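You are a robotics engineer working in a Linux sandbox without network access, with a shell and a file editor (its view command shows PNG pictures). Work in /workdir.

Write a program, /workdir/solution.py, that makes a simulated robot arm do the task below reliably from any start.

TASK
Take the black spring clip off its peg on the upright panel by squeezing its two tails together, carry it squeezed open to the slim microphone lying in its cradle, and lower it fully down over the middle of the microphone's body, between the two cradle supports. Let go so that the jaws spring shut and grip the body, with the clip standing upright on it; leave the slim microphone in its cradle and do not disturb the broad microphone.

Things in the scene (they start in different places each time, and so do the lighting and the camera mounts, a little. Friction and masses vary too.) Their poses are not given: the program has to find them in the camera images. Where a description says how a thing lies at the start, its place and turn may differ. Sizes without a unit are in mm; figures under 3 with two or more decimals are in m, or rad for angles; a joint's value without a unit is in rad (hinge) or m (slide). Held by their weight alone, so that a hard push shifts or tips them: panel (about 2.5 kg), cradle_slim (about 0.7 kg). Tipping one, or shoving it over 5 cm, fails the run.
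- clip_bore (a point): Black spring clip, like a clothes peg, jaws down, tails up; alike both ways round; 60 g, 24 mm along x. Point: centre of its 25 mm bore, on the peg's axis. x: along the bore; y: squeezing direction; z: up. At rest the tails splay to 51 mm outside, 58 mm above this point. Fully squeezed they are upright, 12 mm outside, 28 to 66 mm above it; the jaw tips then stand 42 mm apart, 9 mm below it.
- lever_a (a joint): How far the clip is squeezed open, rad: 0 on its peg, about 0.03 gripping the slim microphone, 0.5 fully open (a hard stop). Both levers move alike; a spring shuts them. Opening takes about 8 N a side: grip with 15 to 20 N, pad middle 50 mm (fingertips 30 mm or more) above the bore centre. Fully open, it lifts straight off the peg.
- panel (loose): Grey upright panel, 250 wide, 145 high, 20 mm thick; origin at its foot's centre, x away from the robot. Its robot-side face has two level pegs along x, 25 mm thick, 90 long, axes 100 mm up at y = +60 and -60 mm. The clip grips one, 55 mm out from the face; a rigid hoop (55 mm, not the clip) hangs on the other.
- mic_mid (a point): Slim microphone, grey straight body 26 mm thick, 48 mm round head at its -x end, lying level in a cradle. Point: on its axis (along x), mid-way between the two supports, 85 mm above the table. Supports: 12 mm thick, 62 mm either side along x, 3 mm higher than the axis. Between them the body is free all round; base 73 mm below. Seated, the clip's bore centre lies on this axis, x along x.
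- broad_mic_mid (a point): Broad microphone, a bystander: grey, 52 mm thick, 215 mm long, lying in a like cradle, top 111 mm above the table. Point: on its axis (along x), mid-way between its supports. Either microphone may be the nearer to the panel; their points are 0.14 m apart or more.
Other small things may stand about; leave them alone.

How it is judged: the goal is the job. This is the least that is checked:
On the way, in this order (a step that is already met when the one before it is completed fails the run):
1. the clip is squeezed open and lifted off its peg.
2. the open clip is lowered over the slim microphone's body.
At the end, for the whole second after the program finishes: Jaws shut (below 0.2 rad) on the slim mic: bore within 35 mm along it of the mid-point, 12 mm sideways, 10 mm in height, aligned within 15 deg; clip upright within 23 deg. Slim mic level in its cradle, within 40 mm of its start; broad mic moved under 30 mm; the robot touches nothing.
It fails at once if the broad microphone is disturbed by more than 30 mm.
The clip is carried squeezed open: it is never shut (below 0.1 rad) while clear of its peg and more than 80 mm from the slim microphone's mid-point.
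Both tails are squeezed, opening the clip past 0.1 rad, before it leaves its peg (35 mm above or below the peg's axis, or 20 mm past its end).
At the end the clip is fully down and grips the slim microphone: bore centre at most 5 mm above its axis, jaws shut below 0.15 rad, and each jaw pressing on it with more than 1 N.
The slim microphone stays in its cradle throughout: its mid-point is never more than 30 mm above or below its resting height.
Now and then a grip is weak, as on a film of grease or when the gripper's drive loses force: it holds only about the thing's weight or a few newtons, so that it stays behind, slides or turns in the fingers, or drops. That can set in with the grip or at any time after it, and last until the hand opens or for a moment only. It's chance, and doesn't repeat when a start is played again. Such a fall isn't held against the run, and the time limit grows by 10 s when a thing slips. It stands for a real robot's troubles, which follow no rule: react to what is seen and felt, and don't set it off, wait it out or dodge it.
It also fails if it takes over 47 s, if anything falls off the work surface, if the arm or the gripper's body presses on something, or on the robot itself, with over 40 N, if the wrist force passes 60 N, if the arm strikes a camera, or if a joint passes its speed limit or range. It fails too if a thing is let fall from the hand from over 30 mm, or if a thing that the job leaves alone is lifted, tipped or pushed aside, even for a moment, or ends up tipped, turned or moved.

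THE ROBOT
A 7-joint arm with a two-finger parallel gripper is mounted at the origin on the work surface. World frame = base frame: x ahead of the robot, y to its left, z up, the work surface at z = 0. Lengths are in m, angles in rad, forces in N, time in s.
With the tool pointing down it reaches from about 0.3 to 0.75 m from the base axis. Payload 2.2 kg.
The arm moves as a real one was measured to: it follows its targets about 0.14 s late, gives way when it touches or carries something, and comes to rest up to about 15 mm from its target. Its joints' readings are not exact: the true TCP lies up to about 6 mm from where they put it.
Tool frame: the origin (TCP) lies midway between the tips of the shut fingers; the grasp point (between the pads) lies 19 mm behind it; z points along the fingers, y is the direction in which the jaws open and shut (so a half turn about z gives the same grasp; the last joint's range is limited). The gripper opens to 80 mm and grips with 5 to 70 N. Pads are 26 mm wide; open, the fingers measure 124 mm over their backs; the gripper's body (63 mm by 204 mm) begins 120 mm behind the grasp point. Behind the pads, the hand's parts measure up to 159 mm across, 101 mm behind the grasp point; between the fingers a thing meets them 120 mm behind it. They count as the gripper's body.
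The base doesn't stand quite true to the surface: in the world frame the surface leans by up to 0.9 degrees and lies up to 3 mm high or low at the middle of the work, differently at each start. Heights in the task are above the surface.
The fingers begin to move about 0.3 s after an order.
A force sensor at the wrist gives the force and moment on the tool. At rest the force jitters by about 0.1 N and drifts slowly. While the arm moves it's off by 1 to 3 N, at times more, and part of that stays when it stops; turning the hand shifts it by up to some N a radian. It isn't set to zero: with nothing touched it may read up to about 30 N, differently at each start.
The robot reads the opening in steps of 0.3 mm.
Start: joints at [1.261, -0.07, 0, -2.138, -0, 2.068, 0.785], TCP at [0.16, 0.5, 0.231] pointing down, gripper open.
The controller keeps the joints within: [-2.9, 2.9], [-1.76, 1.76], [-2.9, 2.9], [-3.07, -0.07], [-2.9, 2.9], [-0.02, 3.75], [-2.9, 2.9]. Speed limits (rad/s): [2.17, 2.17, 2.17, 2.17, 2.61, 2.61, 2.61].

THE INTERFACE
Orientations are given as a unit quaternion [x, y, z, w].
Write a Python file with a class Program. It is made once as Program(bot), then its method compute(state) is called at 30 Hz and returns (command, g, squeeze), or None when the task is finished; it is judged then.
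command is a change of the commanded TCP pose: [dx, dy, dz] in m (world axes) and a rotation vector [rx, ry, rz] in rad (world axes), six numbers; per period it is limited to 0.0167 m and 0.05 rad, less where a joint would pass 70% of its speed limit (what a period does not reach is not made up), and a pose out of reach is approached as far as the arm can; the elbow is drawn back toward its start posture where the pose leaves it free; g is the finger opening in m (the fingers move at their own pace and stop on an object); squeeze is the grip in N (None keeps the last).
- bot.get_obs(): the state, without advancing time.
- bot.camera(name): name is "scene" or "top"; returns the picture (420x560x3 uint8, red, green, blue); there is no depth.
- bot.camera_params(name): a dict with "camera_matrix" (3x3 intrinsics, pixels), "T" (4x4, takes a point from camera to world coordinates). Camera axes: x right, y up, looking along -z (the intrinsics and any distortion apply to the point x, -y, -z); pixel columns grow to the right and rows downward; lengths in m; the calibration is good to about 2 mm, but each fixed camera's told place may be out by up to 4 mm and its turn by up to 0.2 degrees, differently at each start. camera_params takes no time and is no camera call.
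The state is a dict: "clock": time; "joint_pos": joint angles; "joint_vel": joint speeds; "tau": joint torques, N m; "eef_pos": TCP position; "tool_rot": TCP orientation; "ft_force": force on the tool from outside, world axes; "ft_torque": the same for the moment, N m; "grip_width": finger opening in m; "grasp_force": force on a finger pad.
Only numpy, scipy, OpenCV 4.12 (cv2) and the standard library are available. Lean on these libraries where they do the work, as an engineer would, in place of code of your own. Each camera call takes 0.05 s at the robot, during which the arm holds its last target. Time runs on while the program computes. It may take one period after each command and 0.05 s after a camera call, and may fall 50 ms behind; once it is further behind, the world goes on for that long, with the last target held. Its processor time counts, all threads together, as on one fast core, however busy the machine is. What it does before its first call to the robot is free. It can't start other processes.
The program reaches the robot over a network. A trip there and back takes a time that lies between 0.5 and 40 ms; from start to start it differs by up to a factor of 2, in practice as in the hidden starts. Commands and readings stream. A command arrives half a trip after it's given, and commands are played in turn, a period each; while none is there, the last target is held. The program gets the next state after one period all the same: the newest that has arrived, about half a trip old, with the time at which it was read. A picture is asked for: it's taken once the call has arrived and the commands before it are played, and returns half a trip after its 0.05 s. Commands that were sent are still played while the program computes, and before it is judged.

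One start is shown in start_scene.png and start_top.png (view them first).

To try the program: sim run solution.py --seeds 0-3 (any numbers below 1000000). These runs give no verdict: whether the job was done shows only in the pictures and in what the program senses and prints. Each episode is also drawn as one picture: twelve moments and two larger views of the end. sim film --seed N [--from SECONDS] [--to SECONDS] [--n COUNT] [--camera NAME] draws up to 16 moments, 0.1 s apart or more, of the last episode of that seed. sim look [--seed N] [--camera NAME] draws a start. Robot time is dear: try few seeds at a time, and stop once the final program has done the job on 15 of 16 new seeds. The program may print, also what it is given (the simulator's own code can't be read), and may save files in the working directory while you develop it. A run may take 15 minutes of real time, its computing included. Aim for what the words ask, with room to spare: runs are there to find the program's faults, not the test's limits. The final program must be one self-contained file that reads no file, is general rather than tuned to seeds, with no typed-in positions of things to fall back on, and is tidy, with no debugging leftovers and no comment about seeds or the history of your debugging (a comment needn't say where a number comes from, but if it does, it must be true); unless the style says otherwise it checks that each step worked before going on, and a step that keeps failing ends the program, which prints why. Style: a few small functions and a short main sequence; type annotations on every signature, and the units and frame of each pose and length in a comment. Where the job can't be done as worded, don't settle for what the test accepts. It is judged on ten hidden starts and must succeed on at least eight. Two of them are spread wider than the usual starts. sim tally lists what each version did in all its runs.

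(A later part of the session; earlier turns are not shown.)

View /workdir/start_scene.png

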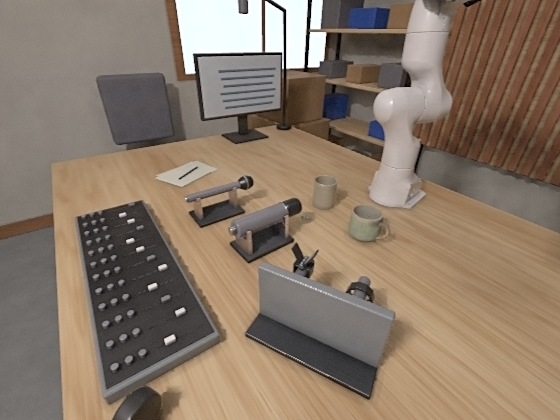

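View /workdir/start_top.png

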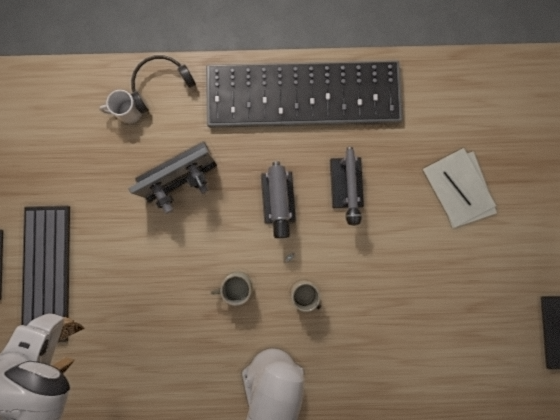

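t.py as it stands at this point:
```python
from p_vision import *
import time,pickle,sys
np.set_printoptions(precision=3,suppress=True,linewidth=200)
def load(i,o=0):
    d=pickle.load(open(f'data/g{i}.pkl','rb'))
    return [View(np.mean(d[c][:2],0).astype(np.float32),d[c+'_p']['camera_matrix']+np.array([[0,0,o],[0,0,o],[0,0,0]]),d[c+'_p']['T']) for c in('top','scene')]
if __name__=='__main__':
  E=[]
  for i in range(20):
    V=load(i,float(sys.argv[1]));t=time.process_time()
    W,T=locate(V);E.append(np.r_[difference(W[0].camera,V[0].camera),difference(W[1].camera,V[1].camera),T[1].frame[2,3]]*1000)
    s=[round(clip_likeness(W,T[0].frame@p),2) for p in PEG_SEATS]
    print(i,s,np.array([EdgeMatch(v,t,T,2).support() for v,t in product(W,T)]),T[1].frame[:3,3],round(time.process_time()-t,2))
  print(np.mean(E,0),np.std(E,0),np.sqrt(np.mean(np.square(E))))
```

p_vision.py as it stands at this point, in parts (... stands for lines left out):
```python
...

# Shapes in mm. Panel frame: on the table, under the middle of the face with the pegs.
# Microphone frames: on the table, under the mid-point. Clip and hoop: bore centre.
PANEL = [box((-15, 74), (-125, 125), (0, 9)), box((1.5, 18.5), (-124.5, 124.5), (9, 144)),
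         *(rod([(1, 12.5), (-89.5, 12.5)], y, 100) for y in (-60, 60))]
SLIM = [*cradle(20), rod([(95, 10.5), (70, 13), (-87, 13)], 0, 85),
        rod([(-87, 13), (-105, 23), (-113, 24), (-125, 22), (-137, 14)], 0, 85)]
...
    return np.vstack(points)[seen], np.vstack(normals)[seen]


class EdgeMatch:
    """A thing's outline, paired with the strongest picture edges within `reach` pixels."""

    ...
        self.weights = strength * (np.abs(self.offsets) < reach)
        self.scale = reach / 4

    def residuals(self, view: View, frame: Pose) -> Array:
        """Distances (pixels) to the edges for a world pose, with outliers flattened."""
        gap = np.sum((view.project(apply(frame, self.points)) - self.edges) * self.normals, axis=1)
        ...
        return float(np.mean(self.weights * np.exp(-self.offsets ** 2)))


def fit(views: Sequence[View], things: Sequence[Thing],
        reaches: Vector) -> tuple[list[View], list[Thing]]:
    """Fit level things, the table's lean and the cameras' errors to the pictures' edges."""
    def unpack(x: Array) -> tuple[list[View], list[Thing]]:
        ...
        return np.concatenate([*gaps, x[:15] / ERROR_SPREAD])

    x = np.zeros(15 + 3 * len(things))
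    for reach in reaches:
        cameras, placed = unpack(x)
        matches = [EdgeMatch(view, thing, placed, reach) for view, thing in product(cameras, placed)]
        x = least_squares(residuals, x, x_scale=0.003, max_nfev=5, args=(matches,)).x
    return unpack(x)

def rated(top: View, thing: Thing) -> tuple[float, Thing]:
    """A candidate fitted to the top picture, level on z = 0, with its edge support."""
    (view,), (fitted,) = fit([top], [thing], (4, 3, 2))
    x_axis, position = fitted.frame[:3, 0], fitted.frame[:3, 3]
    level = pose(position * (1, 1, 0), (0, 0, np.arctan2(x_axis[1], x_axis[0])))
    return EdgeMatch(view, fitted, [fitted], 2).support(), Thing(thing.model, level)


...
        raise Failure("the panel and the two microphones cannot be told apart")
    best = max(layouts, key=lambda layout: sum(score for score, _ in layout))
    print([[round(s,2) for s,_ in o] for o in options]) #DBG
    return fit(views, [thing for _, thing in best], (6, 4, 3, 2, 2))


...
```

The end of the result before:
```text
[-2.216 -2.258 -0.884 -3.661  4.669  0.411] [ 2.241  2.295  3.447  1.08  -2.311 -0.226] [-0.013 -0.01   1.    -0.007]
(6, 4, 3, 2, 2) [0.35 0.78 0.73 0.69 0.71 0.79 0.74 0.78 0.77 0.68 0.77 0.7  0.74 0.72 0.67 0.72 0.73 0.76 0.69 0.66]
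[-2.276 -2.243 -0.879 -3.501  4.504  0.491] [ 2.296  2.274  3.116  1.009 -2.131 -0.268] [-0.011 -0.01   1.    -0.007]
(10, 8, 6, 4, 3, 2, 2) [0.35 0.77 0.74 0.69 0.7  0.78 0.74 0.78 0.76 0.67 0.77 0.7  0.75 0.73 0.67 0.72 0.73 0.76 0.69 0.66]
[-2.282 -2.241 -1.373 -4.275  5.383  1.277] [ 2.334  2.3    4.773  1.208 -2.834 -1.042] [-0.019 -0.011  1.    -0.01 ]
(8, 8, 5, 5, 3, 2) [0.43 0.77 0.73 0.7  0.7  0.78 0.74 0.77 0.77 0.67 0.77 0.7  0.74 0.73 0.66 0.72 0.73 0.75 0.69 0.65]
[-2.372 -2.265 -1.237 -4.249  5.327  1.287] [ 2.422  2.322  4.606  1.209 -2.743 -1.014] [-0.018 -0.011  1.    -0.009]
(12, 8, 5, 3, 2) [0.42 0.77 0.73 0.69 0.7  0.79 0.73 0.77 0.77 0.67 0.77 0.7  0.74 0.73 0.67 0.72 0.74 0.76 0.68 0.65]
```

```bash
cd /workdir; cat >> t.py <<'E'
def draw(views,things,s=4,pad=30):
    o=[]
    for v in views:
        im=cv2.resize((255*(v.image/255)**.7).astype(np.uint8),None,fx=s,fy=s,interpolation=cv2.INTER_CUBIC)[...,::-1].copy(); A=[]
        for i,t in enumerate(things):
            P,_=outline(v,t,things)
            for p in (v.project(apply(t.frame,P))+.5)*s-.5: cv2.circle(im,tuple(int(round(a)) for a in p),1,[(0,0,255),(0,255,0),(255,0,0),(0,255,255)][i%4],-1); A.append(p)
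        a=np.maximum(np.min(A,0).astype(int)-pad,0);b=np.max(A,0).astype(int)+pad; o.append(im[a[1]:b[1],a[0]:b[0]])
    W=max(i.shape[1] for i in o)
    return np.vstack([np.pad(i,((0,0),(0,W-i.shape[1]),(0,0))) for i in o])
E
python3 -c "
from t import *
W,T=locate(load(0)); cv2.imwrite('pics/a.png',draw(W,T+[Thing(CLIP,T[0].frame@PEG_SEATS[0])]))"
```

View /workdir/pics/a.png

```text
[[0.74, 0.34], [0.79, 0.46, 0.26], [0.78, 0.44, 0.47]]
```

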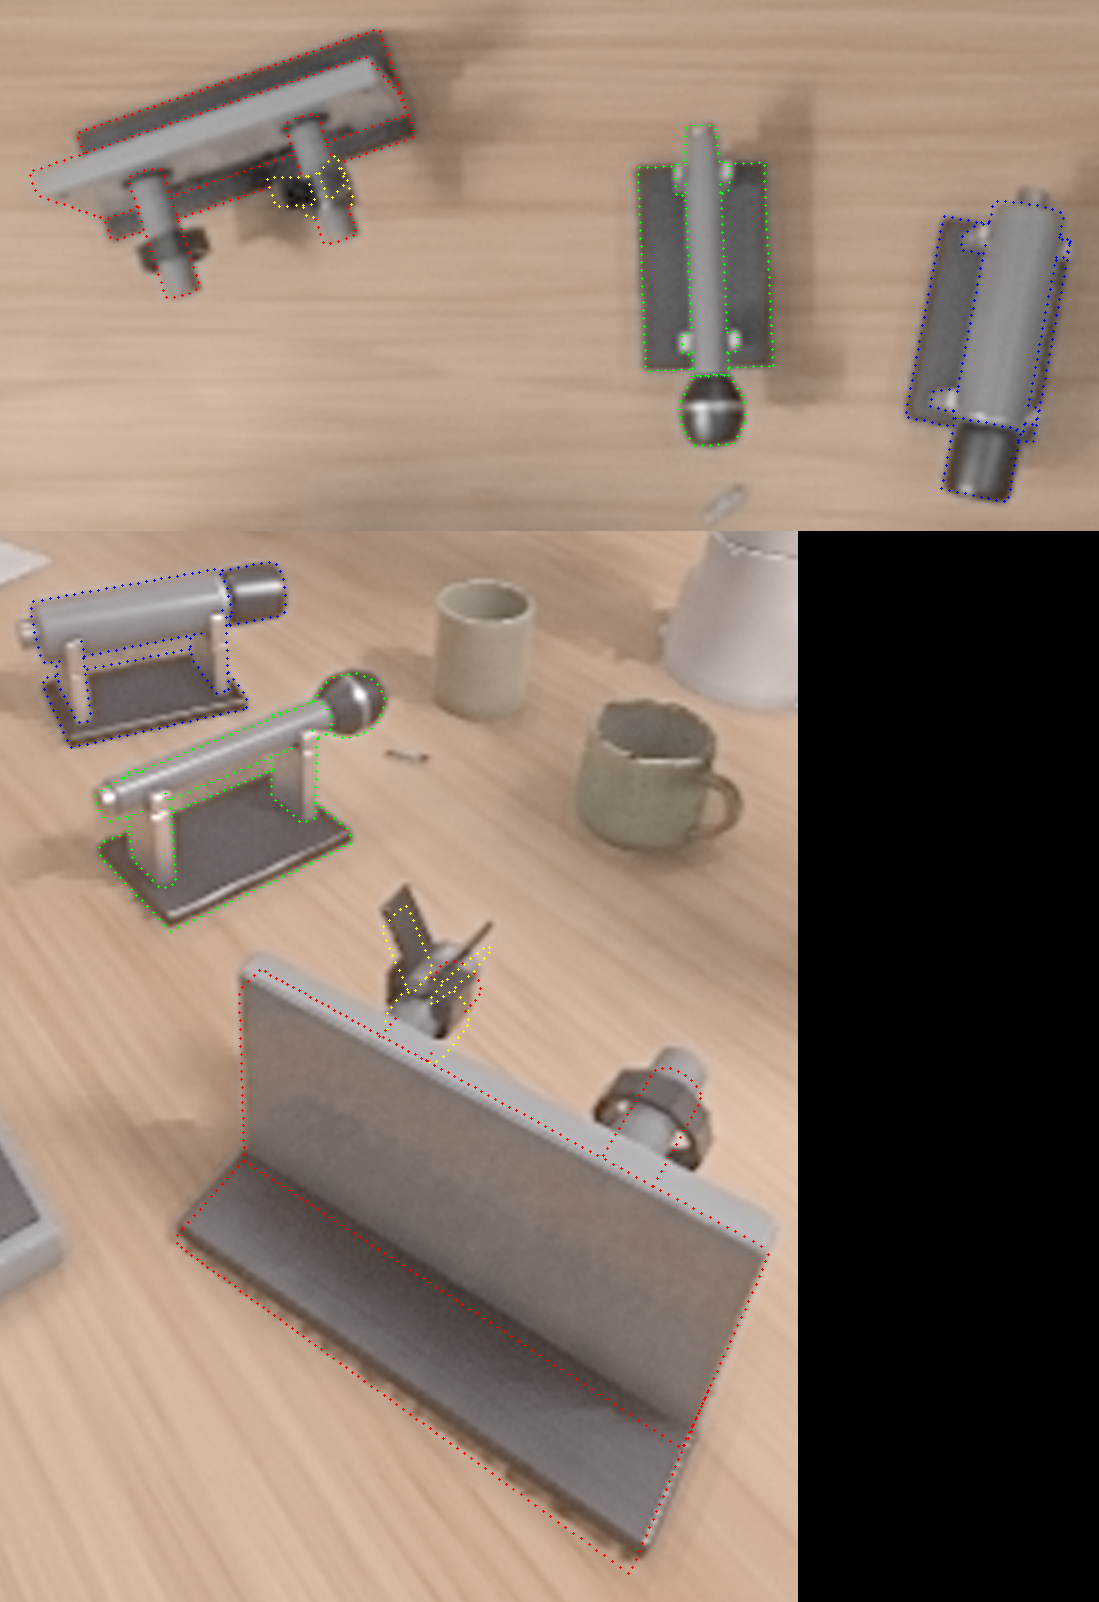

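```bash
cd /workdir; python3 - <<'E'
s=open('p_vision.py').read()
a=s.index('class EdgeMatch'); b=s.index('    def residuals(self')
s=s[:a]+'''def common_shift(contrast: Array, normals: Array, search: int) -> Array:
    """Per point, its share (pixels) of the shift of a whole outline that meets most edges."""
    shifts = np.array(list(product(range(-search, search + 1), repeat=2))) @ normals.T
    columns = np.round(4 * shifts).astype(int) + contrast.shape[1] // 2
    met = np.sqrt(contrast)[np.arange(len(normals)), columns]
    return shifts[np.argmax(met.sum(axis=1))]


class EdgeMatch:
    """A thing's outline paired with picture edges.

    The outline may shift by `search` pixels as a whole, and each point by `reach` more.
    """

    def __init__(self, view: View, thing: Thing, others: Sequence[Thing],
                 reach: int = 2, search: int = 0) -> None:
        self.points, self.normals = outline(view, thing, others)
        pixels = view.project(apply(thing.frame, self.points))
        span = reach + 1.5 * search + 0.5
        steps = np.arange(-span, span + 0.01, 0.25)
        colour = view.sample(pixels[:, None] + steps[:, None] * self.normals[:, None])
        change = colour[:, 4:] - colour[:, :-4]
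        contrast = np.hypot(change.mean(axis=2), 1.5 * (change[..., 0] - change[..., 2]))
        steps, rows = steps[2:-2], np.arange(len(pixels))
        away = np.abs(steps - common_shift(contrast, self.normals, search)[:, None]) / reach
        peak = np.argmax(contrast * np.exp(-0.25 * away ** 2) * (away <= 1), axis=1)
        self.offsets = steps[peak]
        self.edges = pixels + self.offsets[:, None] * self.normals
        self.weights = np.minimum(contrast[rows, peak] / 15, 1) * (away[rows, peak] < 0.9)
        self.scale = reach / 4

'''+s[b:]
s=s.replace('''def fit(views: Sequence[View], things: Sequence[Thing],
        reaches: Vector) ->''','def fit(views: Sequence[View], things: Sequence[Thing]) ->')
s=s.replace("for reach in reaches:","for reach, search in ((4, 7), (3, 4), (2, 2), (2, 0)):").replace("placed, reach) for view","placed, reach, search)\n                   for view").replace(", (4, 3, 2))",")").replace(", (6, 4, 3, 2, 2))",")").replace("[fitted], 2)","[fitted])")
s=s.replace("""(9, 144)),
""","""(9, 142)),
         box((1.5, 18.5), (-124.5, 124.5), (143, 144)),
""")
open('p_vision.py','w').write(s)
E
OMP_NUM_THREADS=1 python3 t.py 0
cat > p_motion.py <<'E'

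PERIOD=1/30
LAG=5
class Arm:
    def __init__(s,bot):
        s.state=bot.get_obs(); s.goal=s.tcp; s.past=deque([s.goal]*LAG,maxlen=LAG); s.opening=.08; s.squeeze=18.; s.tag=''
    @property
    def tcp(s): return pose(s.state['eef_pos'],Rotation.from_quat(s.state['tool_rot']).as_rotvec())
    def step(s,goal,gain=.08):
        trim=gain*difference(s.past[0],s.tcp)
        d=difference(goal,s.goal)+trim; s.goal=goal; s.past.append(goal)
        return d,s.opening,s.squeeze
    def move(s,goal,speed=.25,gain=.04):
        st=s.goal; d=difference(goal,st); n=int(max(np.linalg.norm(d[:3])/speed,np.linalg.norm(d[3:])/.9,.3)*np.pi/2/PERIOD)
        for i in range(1,n+1): yield s.step(shifted(st,d*(1-np.cos(np.pi*i/n))/2),gain)
    def hold(s,t,gain=0.):
        for _ in range(int(t/PERIOD)): yield s.step(s.goal,gain)
GRASP=pose((0,0,.035),(np.pi,0,0))
up=lambda h:pose((0,0,h))
def job(bot,arm):
    V,T=locate([photograph(bot,n) for n in('top','scene')])
    clip=max((T[0].frame@p for p in PEG_SEATS),key=lambda f:clip_likeness(V,f)); seat=T[1].frame@MIC_SEAT
    arm.info=dict(V=[(v.image,v.matrix,v.camera) for v in V],T=[t.frame for t in T],clip=clip,seat=seat,pics=[])
    snap=lambda:arm.info['pics'].append((arm.tag,arm.tcp,bot.camera('top'),bot.camera('scene')))
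    arm.tag='app';yield from arm.move(clip@up(.06)@GRASP); arm.tag='settle';yield from arm.hold(1,.08)
    arm.tag='down';yield from arm.move(clip@GRASP,.08,.08); arm.tag='settle2';yield from arm.hold(1,.08);snap()
    arm.tag='close';arm.opening=0;yield from arm.hold(2);snap()
    arm.tag='lift';yield from arm.move(clip@up(.08)@GRASP,.1);snap()
    arm.tag='carry';yield from arm.move(seat@up(.095)@GRASP)
    arm.tag='pre';yield from arm.move(seat@up(.035)@GRASP,.1,.08);arm.tag='settle3';yield from arm.hold(1,.08);snap()
    arm.tag='lower';f0=arm.state['ft_force']
    for h in np.arange(.035,-.02,-.0007):
        yield arm.step(seat@up(h)@GRASP)
        if np.linalg.norm(arm.state['ft_force']-f0)>4:break
    arm.tag='touch';yield from arm.hold(.5);snap()
    arm.tag='open';arm.opening=.08;yield from arm.hold(1.5)
    arm.tag='away';yield from arm.move(seat@up(.1)@GRASP,.1);snap()
class Program:
    def __init__(s,bot): s.arm=Arm(bot); s.g=job(bot,s.arm); s.log=[]
    def compute(s,st):
        s.arm.state=st; c=next(s.g,None); s.log.append((s.arm.tag,st,s.arm.goal,c))
        if c is None:
            import pickle,os; f='logs/%d.pkl'%len(os.listdir('logs')); print(f); pickle.dump((s.log,s.arm.info),open(f,'wb'))
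        return c
E
mkdir -p logs; cat p_vision.py p_motion.py > probe.py; time sim run probe.py --seeds 13
```

```text
[[0.78, 0.35], [0.79, 0.48, 0.26], [0.79, 0.44, 0.48]]
[0.95 0.53 0.59 0.76] [0.37 0.23 0.   0.13] 0 [0.71, 0.18] [0.78  0.805 0.791 0.762 0.8   0.851] [ 0.531 -0.048  0.001] 2.2
[[0.78, 0.31], [0.78, 0.45, 0.31], [0.82, 0.45, 0.47]]
[0.65 0.25 0.17 0.26] [0.99 0.5  0.81 0.7 ] 1 [0.33, 0.75] [0.785 0.783 0.818 0.733 0.882 0.85 ] [ 0.578 -0.272 -0.003] 2.22
[[0.79, 0.32], [0.86, 0.45, 0.31], [0.77, 0.46, 0.53]]
[0.8  0.15 0.   0.13] [0.82 0.47 0.65 0.73] 2 [0.27, 0.67] [0.784 0.867 0.766 0.812 0.854 0.822] [ 0.564  0.004 -0.001] 2.29
[[0.74, 0.39], [0.81, 0.53, 0.27], [0.79, 0.38, 0.41]]
[0.8  0.08 0.   0.14] [0.72 0.43 0.67 0.58] 3 [0.26, 0.6] [0.74  0.785 0.794 0.721 0.788 0.886] [ 0.575 -0.04  -0.002] 1.91
[[0.76, 0.37], [0.86, 0.48, 0.42], [0.45, 0.77, 0.44]]
[1.   0.63 0.8  0.68] [0.47 0.16 0.04 0.23] 4 [0.78, 0.22] [0.756 0.848 0.77  0.721 0.768 0.857] [ 0.607 -0.099 -0.   ] 1.67
[[0.75, 0.32], [0.87, 0.47, 0.36], [0.82, 0.47, 0.42]]
[0.54 0.3  0.   0.08] [0.7  0.53 0.48 0.57] 5 [0.23, 0.57] [0.751 0.872 0.811 0.809 0.816 0.829] [ 0.57  -0.128 -0.002] 2.13
[[0.74, 0.3], [0.84, 0.42, 0.34], [0.77, 0.44, 0.43]]
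[0.56 0.09 0.61 0.21] [0.9  0.6  0.41 0.66] 6 [0.37, 0.64] [0.731 0.834 0.761 0.748 0.748 0.811] [ 0.494 -0.004  0.001] 2.1
[[0.79, 0.3], [0.86, 0.45, 0.29], [0.48, 0.86, 0.33]]
[0.8  0.51 0.9  0.72] [0.37 0.19 0.   0.13] 7 [0.73, 0.17] [0.766 0.856 0.857 0.761 0.881 0.851] [ 0.568 -0.338 -0.003] 2.24
[[0.77, 0.43], [0.84, 0.46, 0.27], [0.86, 0.49, 0.3]]
[1.   0.81 0.62 0.59] [0.41 0.34 0.   0.12] 8 [0.75, 0.22] [0.75  0.828 0.852 0.767 0.767 0.769] [ 0.618 -0.188 -0.001] 1.95
[[0.79, 0.33], [0.68, 0.53, 0.37], [0.84, 0.45, 0.43]]
[0.83 0.48 0.73 0.61] [0.25 0.24 0.   0.11] 9 [0.66, 0.15] [0.783 0.689 0.836 0.744 0.82  0.803] [ 0.476 -0.33   0.   ] 1.98
[[0.73, 0.34], [0.79, 0.46, 0.37], [0.88, 0.48, 0.43]]
[1.   0.82 0.81 0.49] [0.48 0.17 0.   0.16] 10 [0.78, 0.2] [0.737 0.775 0.878 0.783 0.883 0.77 ] [ 0.469 -0.408 -0.001] 1.92
[[0.71, 0.29], [0.8, 0.41, 0.26], [0.78, 0.42, 0.45]]
[0.81 0.48 0.27 0.59] [0.35 0.15 0.   0.13] 11 [0.54, 0.16] [0.706 0.786 0.775 0.76  0.749 0.841] [ 0.589  0.002 -0.   ] 2.02
[[0.78, 0.47], [0.54, 0.78, 0.24], [0.8, 0.45, 0.49]]
[0.92 0.59 0.99 0.69] [0.31 0.29 0.   0.16] 12 [0.8, 0.19] [0.771 0.761 0.784 0.745 0.826 0.748] [ 0.443 -0.38   0.001] 1.73
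[[0.79, 0.26], [0.75, 0.45, 0.36], [0.75, 0.32, 0.33]]
[0.38 0.41 0.   0.2 ] [0.52 0.64 0.6  0.55] 13 [0.25, 0.58] [0.787 0.757 0.729 0.816 0.801 0.802] [ 0.555 -0.093 -0.   ] 1.71
[[0.74, 0.31], [0.7, 0.47, 0.25], [0.45, 0.75, 0.3]]
[0.81 0.59 0.97 0.67] [0.47 0.3  0.   0.2 ] 14 [0.76, 0.24] [0.731 0.666 0.741 0.783 0.839 0.847] [ 0.487 -0.381 -0.006] 2.21
[[0.78, 0.32], [0.8, 0.5, 0.27], [0.85, 0.5, 0.43]]
[0.41 0.18 0.   0.13] [0.92 0.47 0.57 0.66] 15 [0.18, 0.65] [0.77  0.806 0.842 0.772 0.89  0.844] [ 0.465 -0.265 -0.   ] 2.17
[[0.78, 0.34], [0.81, 0.51, 0.28], [0.75, 0.44, 0.37]]
[0.92 0.69 0.94 0.7 ] [0.03 0.25 0.   0.15] 16 [0.81, 0.11] [0.769 0.795 0.753 0.766 0.825 0.733] [ 0.573 -0.133 -0.001] 2.22
[[0.77, 0.34], [0.8, 0.46, 0.25], [0.86, 0.48, 0.29]]
[0.85 0.55 0.37 0.56] [0.34 0.16 0.   0.18] 17 [0.58, 0.17] [0.768 0.809 0.848 0.808 0.785 0.79 ] [ 0.419 -0.244 -0.003] 2.24
[[0.74, 0.29], [0.68, 0.51, 0.27], [0.8, 0.46, 0.44]]
[0.84 0.52 0.7  0.67] [0.31 0.15 0.   0.11] 18 [0.68, 0.14] [0.73  0.691 0.788 0.747 0.834 0.799] [ 0.513 -0.378 -0.003] 2.34
[[0.82, 0.31], [0.8, 0.44, 0.32], [0.54, 0.81, 0.46]]
[0.61 0.31 0.   0.14] [0.78 0.55 0.54 0.57] 19 [0.27, 0.61] [0.804 0.803 0.79  0.744 0.658 0.819] [ 0.57  -0.313 -0.002] 1.62
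[-0.906 -0.513 -0.177 -0.907  0.923  1.167  0.903  0.513  0.973 -0.162  0.303 -0.924 -1.243] [0.902 0.864 0.713 0.912 1.307 0.963 0.904 0.863 1.333 0.782 0.811 0.945 1.782] 1.3274204474749176
seed 13: ran (22.84 s, 1.48 s of it while the program computed)
  peaks (forces smoothed over 0.04 s; joint_speed as a share of its limit): {'wrist_N': 6.26, 'joint_speed': 0.26}
  printed:
    [[0.79, 0.3], [0.74, 0.45, 0.34], [0.75, 0.33, 0.32]]
    [0.37 0.41 0.   0.19] [0.52 0.64 0.6  0.57] logs/0.pkl
seed 13 drawn, picture: /workdir/pics/film_21_13.png
1 run

real	0m40.585s
user	0m0.045s
sys	0m0.004s
```

View /workdir/pics/film_21_13.png

```bash
cd /workdir; cat > l.py <<'E'
from t import *
np.set_printoptions(precision=1,formatter={'float':lambda x:'%6.1f'%x})
log,info=pickle.load(open(f'logs/{sys.argv[1]}.pkl','rb')); k=int(sys.argv[2]); a,b=map(float,sys.argv[3:5]) if len(sys.argv)>3 else (0,99)
f0=log[2][1]['ft_force'];m0=log[2][1]['ft_torque']
for tag,s,g,c in log[::k]:
    if not a<=s['clock']<=b: continue
    p=pose(s['eef_pos'],Rotation.from_quat(s['tool_rot']).as_rotvec()); ref=min((info['clip'],info['seat']),key=lambda f:distance(f,p));R=ref[:3,:3];d=difference(p,g)
    print('%-8s %5.2f'%(tag[-22:],s['clock']),(p[:3,3]-ref[:3,3])@R*1e3,'e',d[:3]@R*1e3,np.degrees(d[3:]@R),'F',(s['ft_force']-f0)@R,'w %.1f %.1f'%(s['grip_width']*1e3,s['grasp_force']))
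o=[]
for tag,p,*ims in info['pics']:
    r=[]
    for im,v in zip(ims,info['V']):
        c=View(*v).project(apply(p,np.array([0,0,.01]))); x=cv2.getRectSubPix(im.astype(np.uint8),(90,90),tuple(c.round())); r.append(cv2.resize((255*(x/255)**.7).astype(np.uint8),None,fx=3.5,fy=3.5,interpolation=cv2.INTER_CUBIC))
    o.append(np.vstack(r))
if o:cv2.imwrite('pics/a.png',np.hstack(o)[...,::-1])
E
python3 l.py 0 4
```

View /workdir/pics/a.png

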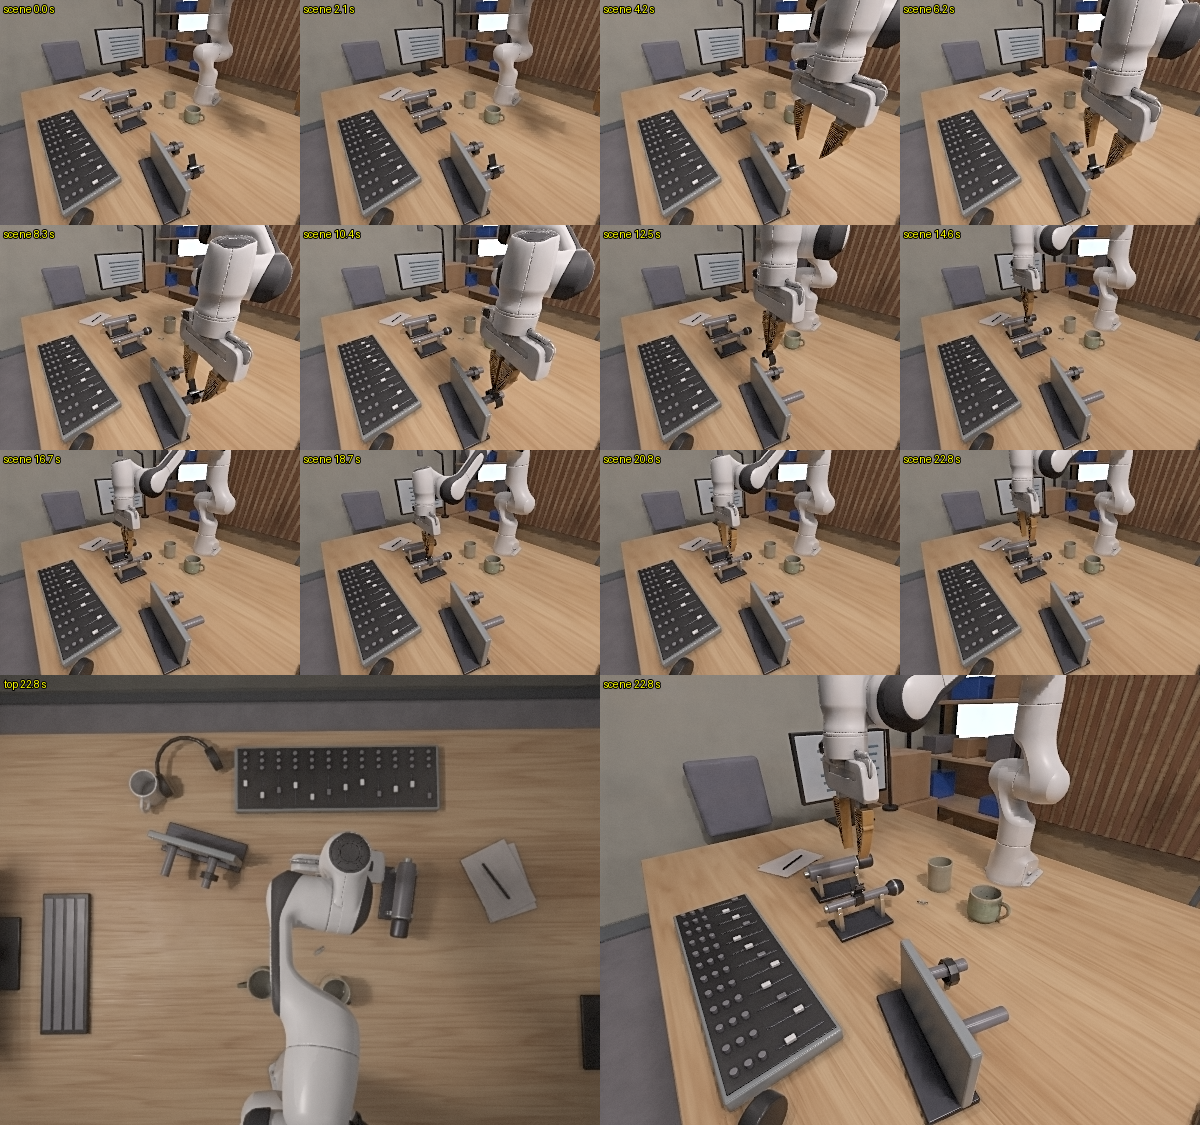

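```text
app       0.00 [-462.1   -3.6  129.7] e [  -0.2   -0.0    0.0] [  -0.0   -0.0    0.0] F [   0.0    0.0   -0.1] w 80.4 0.0
app       1.84 [-461.9   -3.6  129.7] e [  -3.7   -0.0    0.3] [  -0.0    0.0    0.7] F [  -0.2    0.1    0.0] w 80.4 0.0
app       1.98 [-460.1   -3.6  129.7] e [ -10.2   -0.1    0.9] [  -0.0    0.0    2.1] F [  -0.1   -0.2   -0.0] w 80.4 0.0
app       2.11 [-454.2   -3.8  129.7] e [ -17.2   -0.3    1.9] [  -0.0    0.1    3.8] F [  -0.3    0.2   -0.1] w 80.1 0.0
app       2.24 [-443.1   -4.2  129.3] e [ -23.2   -1.0    2.7] [  -0.0    0.1    5.0] F [  -0.2    0.1   -0.1] w 80.1 0.0
app       2.38 [-426.8   -5.5  127.9] e [ -28.1   -2.4    3.0] [  -0.2    0.2    6.0] F [  -0.3    0.1   -0.5] w 80.1 0.0
app       2.51 [-406.4   -6.7  125.7] e [ -32.2   -3.8    2.6] [  -0.2    0.2    6.8] F [  -0.5   -0.1    0.0] w 80.1 0.0
app       2.64 [-382.6   -8.1  122.7] e [ -36.1   -5.4    1.6] [  -0.1    0.2    7.5] F [  -0.3    0.2   -0.1] w 80.1 0.0
app       2.77 [-356.1   -9.3  119.9] e [ -39.6   -6.8    1.1] [  -0.1    0.2    8.0] F [  -0.2    0.7    0.3] w 80.1 0.0
app       2.91 [-326.8   -9.3  118.2] e [ -42.0   -7.1    1.8] [  -0.0    0.1    8.4] F [  -0.4    0.3   -0.1] w 80.1 0.0
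app       3.04 [-294.9   -8.7  116.7] e [ -43.0   -6.7    2.7] [   0.0   -0.1    8.7] F [  -0.4    0.3    0.1] w 80.1 0.0
app       3.17 [-261.0   -7.8  114.6] e [ -42.4   -6.1    3.2] [  -0.0   -0.5    8.8] F [  -0.4    0.4   -0.3] w 80.1 0.0
app       3.31 [-226.7   -6.4  112.0] e [ -41.3   -4.9    3.1] [   0.0   -0.8    8.8] F [  -0.1   -0.0   -0.5] w 80.1 0.0
app       3.44 [-193.4   -4.7  109.1] e [ -40.1   -3.5    2.6] [   0.2   -0.9    8.5] F [   0.5   -0.1   -0.7] w 80.1 0.0
app       3.58 [-161.4   -4.1  106.3] e [ -38.6   -3.1    2.1] [   0.1   -0.8    8.0] F [   0.4    1.1   -0.5] w 80.1 0.0
app       3.71 [-130.9   -3.7  104.1] e [ -36.4   -2.9    2.0] [   0.0   -0.6    7.3] F [  -0.6    0.8   -0.7] w 80.1 0.0
app       3.84 [-102.4   -3.1  102.0] e [ -33.3   -2.6    1.8] [  -0.0   -0.5    6.5] F [  -0.2    0.6   -0.2] w 80.1 0.0
app       3.98 [ -76.4   -2.5   99.9] e [ -29.3   -2.1    1.4] [  -0.1   -0.4    5.6] F [   0.6    0.0    0.6] w 80.1 0.0
app       4.11 [ -53.3   -1.7   98.0] e [ -24.4   -1.5    0.8] [  -0.2   -0.3    4.6] F [   0.7    0.6   -0.6] w 80.1 0.0
app       4.24 [ -33.4   -1.1   96.2] e [ -18.5   -1.0    0.1] [  -0.2   -0.3    3.5] F [   0.4    0.7    0.5] w 80.1 0.0
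app       4.38 [ -17.0   -0.8   94.8] e [ -11.6   -0.7   -0.6] [  -0.3   -0.3    2.3] F [   0.5    0.4   -0.1] w 80.1 0.0
app       4.51 [  -5.1   -0.2   93.7] e [  -4.5   -0.1   -1.3] [  -0.4   -0.3    1.1] F [   0.8    0.6    0.2] w 80.1 0.0
settle    4.64 [   1.5    1.3   93.0] e [   1.5    1.3   -2.0] [  -0.4   -0.3   -0.0] F [   0.6    0.6   -0.4] w 80.1 0.0
settle    4.78 [   3.0    3.3   92.7] e [   3.0    3.3   -2.3] [  -0.2   -0.1   -0.5] F [   0.6    0.5   -0.3] w 80.1 0.0
settle    4.91 [   2.1    4.9   93.0] e [   2.1    4.9   -2.0] [   0.1    0.1   -0.5] F [   0.7    0.7   -0.0] w 80.1 0.0
settle    5.04 [   1.0    5.9   92.7] e [   1.0    5.9   -2.3] [   0.3    0.4   -0.5] F [   0.2    0.3   -0.0] w 80.1 0.0
settle    5.17 [   0.4    6.3   92.2] e [   0.4    6.3   -2.8] [   0.4    0.6   -0.5] F [   0.7    0.8    0.2] w 80.1 0.0
settle    5.31 [   0.5    6.1   91.8] e [   0.5    6.1   -3.2] [   0.5    0.7   -0.4] F [   0.5    0.8    0.1] w 80.1 0.0
settle    5.44 [   1.3    5.1   91.8] e [   1.3    5.1   -3.2] [   0.3    0.6   -0.2] F [   0.3    0.8   -0.2] w 80.1 0.0
settle    5.58 [   2.2    4.5   92.8] e [   2.2    4.5   -2.2] [   0.2    0.4   -0.1] F [   0.8    0.6    0.0] w 80.1 0.0
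down      5.71 [   2.7    4.3   94.6] e [   2.7    4.3    1.6] [   0.2    0.1   -0.0] F [   0.7    0.8   -0.2] w 80.1 0.0
down      5.84 [   2.8    4.0   95.4] e [   2.8    4.0    7.8] [   0.1    0.0    0.0] F [   0.6    1.1    0.5] w 80.1 0.0
down      5.97 [   1.4    2.1   92.2] e [   1.4    2.1   13.0] [  -0.1    0.2    0.0] F [   0.2    1.0    1.0] w 80.1 0.0
down      6.11 [   0.6    0.7   84.6] e [   0.6    0.7   15.6] [  -0.2    0.3   -0.0] F [   0.6    1.2    0.3] w 80.1 0.0
down      6.24 [  -0.3   -0.5   74.3] e [  -0.3   -0.5   16.0] [  -0.2    0.2   -0.0] F [   0.5    0.6    0.4] w 80.1 0.0
down      6.38 [  -1.6   -1.7   63.5] e [  -1.6   -1.7   15.0] [  -0.1    0.2   -0.0] F [   0.7    0.5    0.3] w 80.1 0.0
down      6.51 [  -3.1   -2.9   53.9] e [  -3.1   -2.9   13.1] [  -0.1    0.2   -0.0] F [   0.7    0.5   -0.4] w 80.1 0.0
down      6.64 [  -3.9   -3.6   46.0] e [  -3.9   -3.6   10.0] [  -0.0    0.2    0.0] F [   0.3    0.5   -0.3] w 80.1 0.0
settle2   6.78 [  -3.8   -3.4   39.9] e [  -3.8   -3.4    4.9] [  -0.0    0.1    0.0] F [   0.4    0.4   -0.4] w 80.1 0.0
settle2   6.91 [  -3.1   -2.9   35.9] e [  -3.1   -2.9    0.9] [  -0.0    0.1    0.0] F [   0.2    0.7   -0.1] w 80.1 0.0
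settle2   7.04 [  -2.8   -2.8   34.3] e [  -2.8   -2.8   -0.7] [  -0.1    0.1    0.0] F [   0.9    0.4    0.0] w 80.1 0.0
settle2   7.17 [  -2.6   -2.7   34.2] e [  -2.6   -2.7   -0.8] [  -0.0    0.1    0.0] F [   0.8    0.6    0.3] w 80.1 0.0
settle2   7.31 [  -2.5   -2.7   34.1] e [  -2.5   -2.7   -0.9] [  -0.0    0.1    0.0] F [   0.9    0.7    0.2] w 80.1 0.0
settle2   7.44 [  -2.5   -2.6   34.1] e [  -2.5   -2.6   -0.9] [  -0.0    0.1    0.0] F [   0.9    0.6    0.1] w 80.1 0.0
settle2   7.58 [  -2.2   -2.3   34.5] e [  -2.2   -2.3   -0.5] [   0.0    0.0    0.0] F [   0.7    0.5    0.1] w 80.1 0.0
settle2   7.71 [  -1.5   -1.4   35.2] e [  -1.5   -1.4    0.2] [   0.1   -0.1    0.0] F [   0.5    0.9    0.1] w 80.1 0.0
close     7.96 [  -0.1   -0.0   35.2] e [  -0.1   -0.0    0.2] [   0.2   -0.1    0.0] F [   0.4    0.6    0.3] w 80.1 0.0
close     8.09 [   0.1    0.2   34.9] e [   0.1    0.2   -0.1] [   0.2   -0.2    0.0] F [   0.3    0.5    0.1] w 80.1 0.0
close     8.22 [   0.2    0.2   34.8] e [   0.2    0.2   -0.2] [   0.2   -0.2    0.0] F [   0.3    0.4    0.2] w 79.2 0.0
close     8.36 [   0.2    0.3   34.8] e [   0.2    0.3   -0.2] [   0.2   -0.2    0.0] F [   0.3    0.6    0.1] w 68.4 0.0
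close     8.49 [   0.2    0.3   34.8] e [   0.2    0.3   -0.2] [   0.2   -0.2    0.0] F [   0.3    0.1    0.3] w 55.1 0.4
close     8.62 [   1.8    1.0   36.6] e [   1.8    1.0    1.6] [   0.3   -0.4   -0.0] F [   0.1    0.1    4.4] w 42.0 5.2
close     8.76 [   3.1    3.7   39.7] e [   3.1    3.7    4.7] [   0.6   -0.6    0.0] F [  -0.4   -0.1    5.1] w 28.7 5.3
close     8.89 [   3.8    5.5   41.9] e [   3.8    5.5    6.9] [   0.8   -0.7    0.0] F [  -0.5   -0.0    5.0] w 15.3 7.1
close     9.03 [   4.1    5.7   42.3] e [   4.1    5.7    7.3] [   0.9   -0.8    0.0] F [   1.1    1.4    3.2] w 9.9 17.9
close     9.16 [   4.1    5.7   42.3] e [   4.1    5.7    7.3] [   0.9   -0.7    0.0] F [   1.1    1.5    3.4] w 9.9 17.9
close     9.29 [   4.1    5.7   42.2] e [   4.1    5.7    7.2] [   0.9   -0.7    0.0] F [   1.1    1.6    3.8] w 9.9 17.9
close     9.43 [   4.1    5.7   42.2] e [   4.1    5.7    7.2] [   0.9   -0.7    0.0] F [   1.0    1.4    4.0] w 9.9 17.9
close     9.56 [   4.1    5.7   42.2] e [   4.1    5.7    7.2] [   0.9   -0.7    0.0] F [   1.0    1.4    4.1] w 9.9 17.9
close     9.69 [   4.1    5.7   42.2] e [   4.1    5.7    7.2] [   0.9   -0.7    0.0] F [   0.9    1.3    4.2] w 9.9 17.9
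close     9.82 [   4.1    5.7   42.2] e [   4.1    5.7    7.2] [   0.9   -0.7    0.0] F [   0.9    1.3    4.2] w 9.9 17.9
lift     10.07 [   4.1    5.7   42.2] e [   4.1    5.7    5.9] [   0.9   -0.7    0.0] F [   1.0    1.3    4.2] w 9.9 17.9
lift     10.21 [   4.2    5.7   42.2] e [   4.2    5.7    0.4] [   0.9   -0.7    0.0] F [   0.9    1.4    3.6] w 9.9 17.9
lift     10.34 [   4.0    5.5   42.5] e [   4.0    5.5   -8.7] [   0.8   -0.7    0.0] F [   0.9    1.5    1.5] w 9.9 17.8
lift     10.47 [   2.3    3.1   43.5] e [   2.3    3.1  -19.7] [   0.3   -0.3    0.0] F [   0.5    0.4   -0.8] w 9.9 17.8
lift     10.61 [   1.9    1.7   48.8] e [   1.9    1.7  -27.9] [  -0.1    0.0    0.0] F [   0.7    0.1   -1.2] w 9.9 17.8
lift     10.74 [   2.5    2.3   60.5] e [   2.5    2.3  -29.4] [  -0.2    0.1    0.0] F [   0.6    1.0   -1.5] w 9.9 17.8
lift     10.88 [   2.7    2.6   76.6] e [   2.7    2.6  -24.8] [  -0.1    0.1    0.0] F [   0.7    0.6   -0.6] w 9.9 17.8
lift     11.01 [   2.2    2.4   92.6] e [   2.2    2.4  -17.3] [  -0.0    0.1    0.0] F [   0.2    0.8   -0.8] w 9.9 17.8
lift     11.14 [   1.7    2.0  105.0] e [   1.7    2.0   -9.4] [   0.0    0.0    0.0] F [   0.8    0.8   -0.5] w 9.9 17.8
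carry    11.39 [   1.5    1.7  113.6] e [   1.4    2.2   -1.4] [   0.1   -0.0    0.0] F [   0.7    0.7   -0.7] w 9.9 17.8
carry    11.53 [   1.6    1.3  113.5] e [   0.6    6.6   -1.5] [   0.0   -0.0   -0.1] F [   0.1    1.0   -1.0] w 9.9 17.8
carry    11.66 [   3.3   -0.3  113.6] e [   0.4   14.3   -1.4] [  -0.0   -0.1   -0.5] F [   0.2    0.7   -1.1] w 9.9 17.8
carry    11.79 [   6.9   -5.3  113.8] e [   1.3   23.0   -1.2] [  -0.1   -0.1   -1.2] F [   0.6    1.4   -0.2] w 9.9 17.8
carry    11.93 [  10.0  -17.1  114.0] e [   0.7   29.1   -1.0] [  -0.4    0.2   -1.9] F [   0.8    1.3   -0.8] w 9.9 17.8
carry    12.06 [  14.1  -33.6  114.8] e [   0.6   34.2   -0.2] [  -0.4    0.3   -2.0] F [   0.6    0.8   -0.9] w 9.9 17.8
carry    12.19 [  18.9  -54.7  115.7] e [   0.3   38.0    0.7] [  -0.4    0.3   -2.0] F [   0.6    1.4   -0.4] w 9.9 17.8
carry    12.32 [  24.0  -80.3  116.3] e [  -0.1   40.2    1.3] [  -0.4    0.3   -1.9] F [   0.1    1.2   -0.3] w 9.9 17.8
carry    12.46 [  29.1 -109.2  116.5] e [  -0.9   41.2    1.5] [  -0.4    0.3   -1.7] F [   0.3    1.3   -0.4] w 9.9 17.8
carry    12.59 [  34.3 -140.6  116.5] e [  -2.1   41.3    1.5] [  -0.4    0.2   -1.6] F [   0.5    0.9   -1.0] w 9.9 17.8
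carry    12.72 [  39.5 -173.6  116.3] e [  -3.3   40.7    1.3] [  -0.4    0.2   -1.5] F [  -0.1    1.5   -0.4] w 9.9 17.8
carry    12.86 [  44.8 -207.4  116.1] e [  -4.6   39.6    1.1] [  -0.4    0.3   -1.5] F [   1.3    1.3   -0.1] w 9.9 17.8
carry    12.99 [   0.9  215.7  130.9] e [   1.6   38.4    0.9] [  -0.3    0.3   -1.4] F [   0.7    1.2   -0.5] w 9.9 17.8
carry    13.12 [  -0.4  182.2  130.7] e [   0.2   36.7    0.7] [  -0.1    0.3   -1.3] F [   1.0    0.4   -0.1] w 9.9 17.8
carry    13.26 [  -1.5  150.1  130.6] e [  -1.1   34.5    0.6] [  -0.0    0.3   -1.2] F [   0.5    0.6   -0.0] w 9.9 17.8
carry    13.39 [  -2.4  119.8  130.4] e [  -2.0   31.9    0.4] [   0.1    0.3   -1.1] F [   0.3    0.1   -0.7] w 9.9 17.8
carry    13.53 [  -2.9   91.9  130.3] e [  -2.6   28.6    0.3] [   0.2    0.2   -0.9] F [   0.7    0.2   -0.8] w 9.9 17.8
carry    13.66 [  -3.1   66.9  130.2] e [  -2.9   24.7    0.2] [   0.3    0.2   -0.8] F [   0.9    0.4   -1.6] w 9.9 17.8
carry    13.79 [  -3.1   45.3  130.0] e [  -3.0   20.3    0.0] [   0.3    0.1   -0.7] F [   0.7    0.2   -0.6] w 9.9 17.8
carry    13.93 [  -2.9   27.4  130.0] e [  -2.9   15.3   -0.0] [   0.3    0.1   -0.5] F [   0.1    0.3   -0.2] w 9.9 17.8
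carry    14.06 [  -3.0   13.8  130.1] e [  -3.0   10.1    0.1] [   0.3    0.0   -0.3] F [   0.1    0.3   -0.2] w 9.9 17.8
carry    14.19 [  -3.2    4.5  130.1] e [  -3.2    4.4    0.1] [   0.3    0.0   -0.2] F [   0.6    0.7   -0.8] w 9.9 17.8
pre      14.32 [  -3.4   -0.6  130.2] e [  -3.4   -0.6    1.9] [   0.3   -0.0   -0.1] F [   0.4    0.3   -1.2] w 9.9 17.8
pre      14.46 [  -3.0   -1.3  130.1] e [  -3.0   -1.3    8.9] [   0.3   -0.1   -0.0] F [   0.9    0.5   -0.6] w 9.9 17.8
pre      14.59 [  -2.6    0.4  127.7] e [  -2.6    0.4   17.8] [   0.3   -0.3    0.2] F [   1.2    0.5   -0.8] w 9.9 17.8
pre      14.72 [  -3.3    1.6  120.2] e [  -3.3    1.6   23.6] [   0.3   -0.5    0.3] F [   0.3    0.6    0.3] w 9.9 17.8
pre      14.86 [  -3.7    1.4  106.9] e [  -3.7    1.4   22.9] [   0.1   -0.5    0.3] F [   0.3    0.6   -0.5] w 9.9 17.8
pre      14.99 [  -3.4    0.2   90.7] e [  -3.4    0.2   16.1] [  -0.1   -0.2    0.2] F [   0.5    0.5   -1.1] w 9.9 17.8
pre      15.12 [  -2.4   -0.9   76.3] e [  -2.4   -0.9    6.1] [  -0.3    0.0    0.2] F [   0.8    0.5   -1.3] w 9.9 17.8
settle3  15.26 [  -1.3   -1.4   67.6] e [  -1.3   -1.4   -2.4] [  -0.4    0.2    0.2] F [   0.9    0.7   -1.2] w 9.9 17.8
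settle3  15.39 [  -1.0   -1.4   65.5] e [  -1.0   -1.4   -4.5] [  -0.4    0.3    0.2] F [   0.5    0.5   -0.3] w 9.9 17.8
settle3  15.53 [  -0.6   -1.4   65.5] e [  -0.6   -1.4   -4.5] [  -0.3    0.2    0.2] F [   0.4    0.5   -0.5] w 9.9 17.8
settle3  15.66 [  -0.4   -1.3   65.5] e [  -0.4   -1.3   -4.5] [  -0.3    0.2    0.2] F [   0.6    0.4   -0.5] w 9.9 17.8
settle3  15.79 [  -0.3   -1.1   65.5] e [  -0.3   -1.1   -4.5] [  -0.2    0.1    0.2] F [   0.7    0.5   -0.7] w 9.9 17.8
settle3  15.93 [  -0.1   -1.0   65.7] e [  -0.1   -1.0   -4.3] [  -0.2    0.1    0.2] F [   0.5    0.6   -0.7] w 9.9 17.8
settle3  16.06 [   0.7   -0.8   66.3] e [   0.7   -0.8   -3.7] [  -0.2    0.0    0.2] F [   0.7    0.5   -0.8] w 9.9 17.8
lower    16.19 [   1.5   -0.7   67.2] e [   1.5   -0.7   -2.8] [  -0.1   -0.1    0.2] F [   0.7    0.5   -0.9] w 9.9 17.8
lower    16.44 [   2.0   -0.6   68.4] e [   2.0   -0.6    1.2] [  -0.1   -0.2    0.2] F [   0.6    0.4   -0.4] w 9.9 17.8
lower    16.57 [   2.0   -0.4   68.4] e [   2.0   -0.4    4.0] [  -0.0   -0.2    0.2] F [   0.7    0.4   -0.7] w 9.9 17.8
lower    16.71 [   2.0   -0.2   68.4] e [   2.0   -0.2    6.8] [  -0.0   -0.2    0.2] F [   0.8    0.6   -0.8] w 9.9 17.8
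lower    16.84 [   1.8   -0.1   68.1] e [   1.8   -0.1    9.3] [   0.0   -0.2    0.2] F [   0.6    0.5   -0.5] w 9.9 17.8
lower    16.98 [   0.1    0.0   66.3] e [   0.1    0.0   10.3] [   0.1   -0.0    0.2] F [   1.2    0.2   -0.4] w 9.9 17.8
lower    17.11 [  -1.4    0.2   63.0] e [  -1.4    0.2    9.8] [   0.1    0.0    0.2] F [   0.6    0.6   -0.7] w 9.9 17.8
lower    17.24 [  -2.1    0.2   58.6] e [  -2.1    0.2    8.2] [   0.1    0.0    0.2] F [   0.2    0.7   -0.0] w 9.9 17.8
lower    17.38 [  -2.0    0.2   53.7] e [  -2.0    0.2    6.1] [   0.1    0.0    0.2] F [   0.6    0.7   -0.7] w 9.9 17.8
lower    17.51 [  -1.4    0.1   49.2] e [  -1.4    0.1    4.4] [   0.0    0.0    0.2] F [   0.5    0.4   -0.6] w 9.9 17.8
lower    17.64 [  -0.6   -0.0   45.5] e [  -0.6   -0.0    3.5] [   0.0    0.0    0.2] F [   0.6    0.4   -0.7] w 9.9 17.8
lower    17.77 [  -0.1   -0.1   42.5] e [  -0.1   -0.1    3.3] [   0.0    0.0    0.2] F [   0.8    0.2   -0.6] w 9.9 17.8
touch    17.91 [   0.8   -0.1   42.1] e [   0.8   -0.1    2.9] [   0.0   -0.1    0.2] F [  -0.0    0.7    1.5] w 10.2 17.8
touch    18.04 [   0.9   -0.0   42.1] e [   0.9   -0.0    2.9] [   0.1   -0.1    0.2] F [  -0.0    0.5    1.8] w 10.2 17.8
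touch    18.18 [   0.9    0.0   42.0] e [   0.9    0.0    2.8] [   0.1   -0.1    0.2] F [  -0.2    0.5    2.0] w 10.2 17.8
open     18.31 [   0.9    0.1   42.0] e [   0.9    0.1    2.8] [   0.1   -0.1    0.2] F [  -0.4    0.5    2.0] w 10.2 17.8
open     18.56 [   0.9    0.2   42.0] e [   0.9    0.2    2.8] [   0.1   -0.1    0.2] F [  -0.1    0.5    1.9] w 10.2 17.8
open     18.69 [   1.0    0.3   42.0] e [   1.0    0.3    2.8] [   0.1   -0.1    0.2] F [   0.1    0.5    1.9] w 10.2 17.8
open     18.82 [   0.9    0.4   41.8] e [   0.9    0.4    2.6] [   0.2   -0.1    0.2] F [   0.5    0.5   -0.2] w 15.6 5.2
open     18.96 [   0.3    0.4   40.2] e [   0.3    0.4    1.0] [   0.2   -0.0    0.2] F [   0.5    0.1   -0.8] w 28.4 3.7
open     19.09 [   0.1    0.3   39.0] e [   0.1    0.3   -0.2] [   0.2    0.0    0.2] F [   0.8    0.1   -1.8] w 41.7 1.8
open     19.23 [  -0.1    0.1   38.2] e [  -0.1    0.1   -1.0] [   0.2    0.1    0.2] F [   0.9    0.3    0.3] w 54.8 0.0
open     19.36 [   0.3    0.5   38.3] e [   0.3    0.5   -0.9] [   0.2   -0.0    0.2] F [   0.6    0.6    0.1] w 68.2 0.0
open     19.49 [   0.4    0.7   38.3] e [   0.4    0.7   -0.9] [   0.2   -0.0    0.2] F [   0.6    0.7    0.1] w 78.7 0.0
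open     19.62 [   0.4    0.7   38.3] e [   0.4    0.7   -0.9] [   0.3   -0.0    0.2] F [   0.8    0.6    0.0] w 79.8 0.0
open     19.76 [   0.4    0.7   38.3] e [   0.4    0.7   -0.9] [   0.3   -0.0    0.2] F [   0.9    0.6    0.1] w 80.1 0.0
open     19.89 [   0.4    0.8   38.3] e [   0.4    0.8   -0.9] [   0.3   -0.0    0.2] F [   0.6    0.6    0.1] w 80.1 0.0
away     20.02 [   0.4    0.8   38.3] e [   0.4    0.8   -2.8] [   0.3   -0.0    0.2] F [   0.4    0.7    0.0] w 80.1 0.0
away     20.16 [   0.4    0.9   38.3] e [   0.4    0.9   -8.2] [   0.3   -0.0    0.2] F [   0.6    0.7   -0.0] w 80.1 0.0
away     20.29 [   0.6    0.9   38.5] e [   0.6    0.9  -16.6] [   0.3   -0.1    0.2] F [   0.6    0.7   -0.5] w 80.1 0.0
away     20.43 [   2.6    0.9   42.1] e [   2.6    0.9  -24.0] [   0.3   -0.3    0.2] F [   0.8   -0.2   -1.1] w 80.1 0.0
away     20.56 [   3.4    1.2   52.0] e [   3.4    1.2  -26.7] [   0.4   -0.3    0.1] F [   1.4    0.4   -1.1] w 80.1 0.0
away     20.69 [   3.6    1.5   66.9] e [   3.6    1.5  -25.2] [   0.4   -0.3    0.1] F [   0.5    0.5   -0.6] w 80.1 0.0
away     20.82 [   3.1    1.9   83.4] e [   3.1    1.9  -21.6] [   0.5   -0.3    0.1] F [   0.5    0.7   -0.2] w 80.1 0.0
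away     20.96 [   2.4    2.2   98.9] e [   2.4    2.2  -17.7] [   0.6   -0.4    0.0] F [   1.0    0.7    0.1] w 80.1 0.0
away     21.09 [   1.7    2.2  112.2] e [   1.7    2.2  -13.7] [   0.6   -0.3    0.0] F [   1.0    0.3   -0.2] w 80.1 0.0
away     21.23 [   1.4    1.9  122.7] e [   1.4    1.9   -9.4] [   0.5   -0.3    0.0] F [   0.8    0.6    0.0] w 80.1 0.0
away     21.36 [   1.2    1.6  130.1] e [   1.2    1.6   -4.8] [   0.4   -0.3    0.0] F [   0.6    0.6   -0.2] w 80.1 0.0
```

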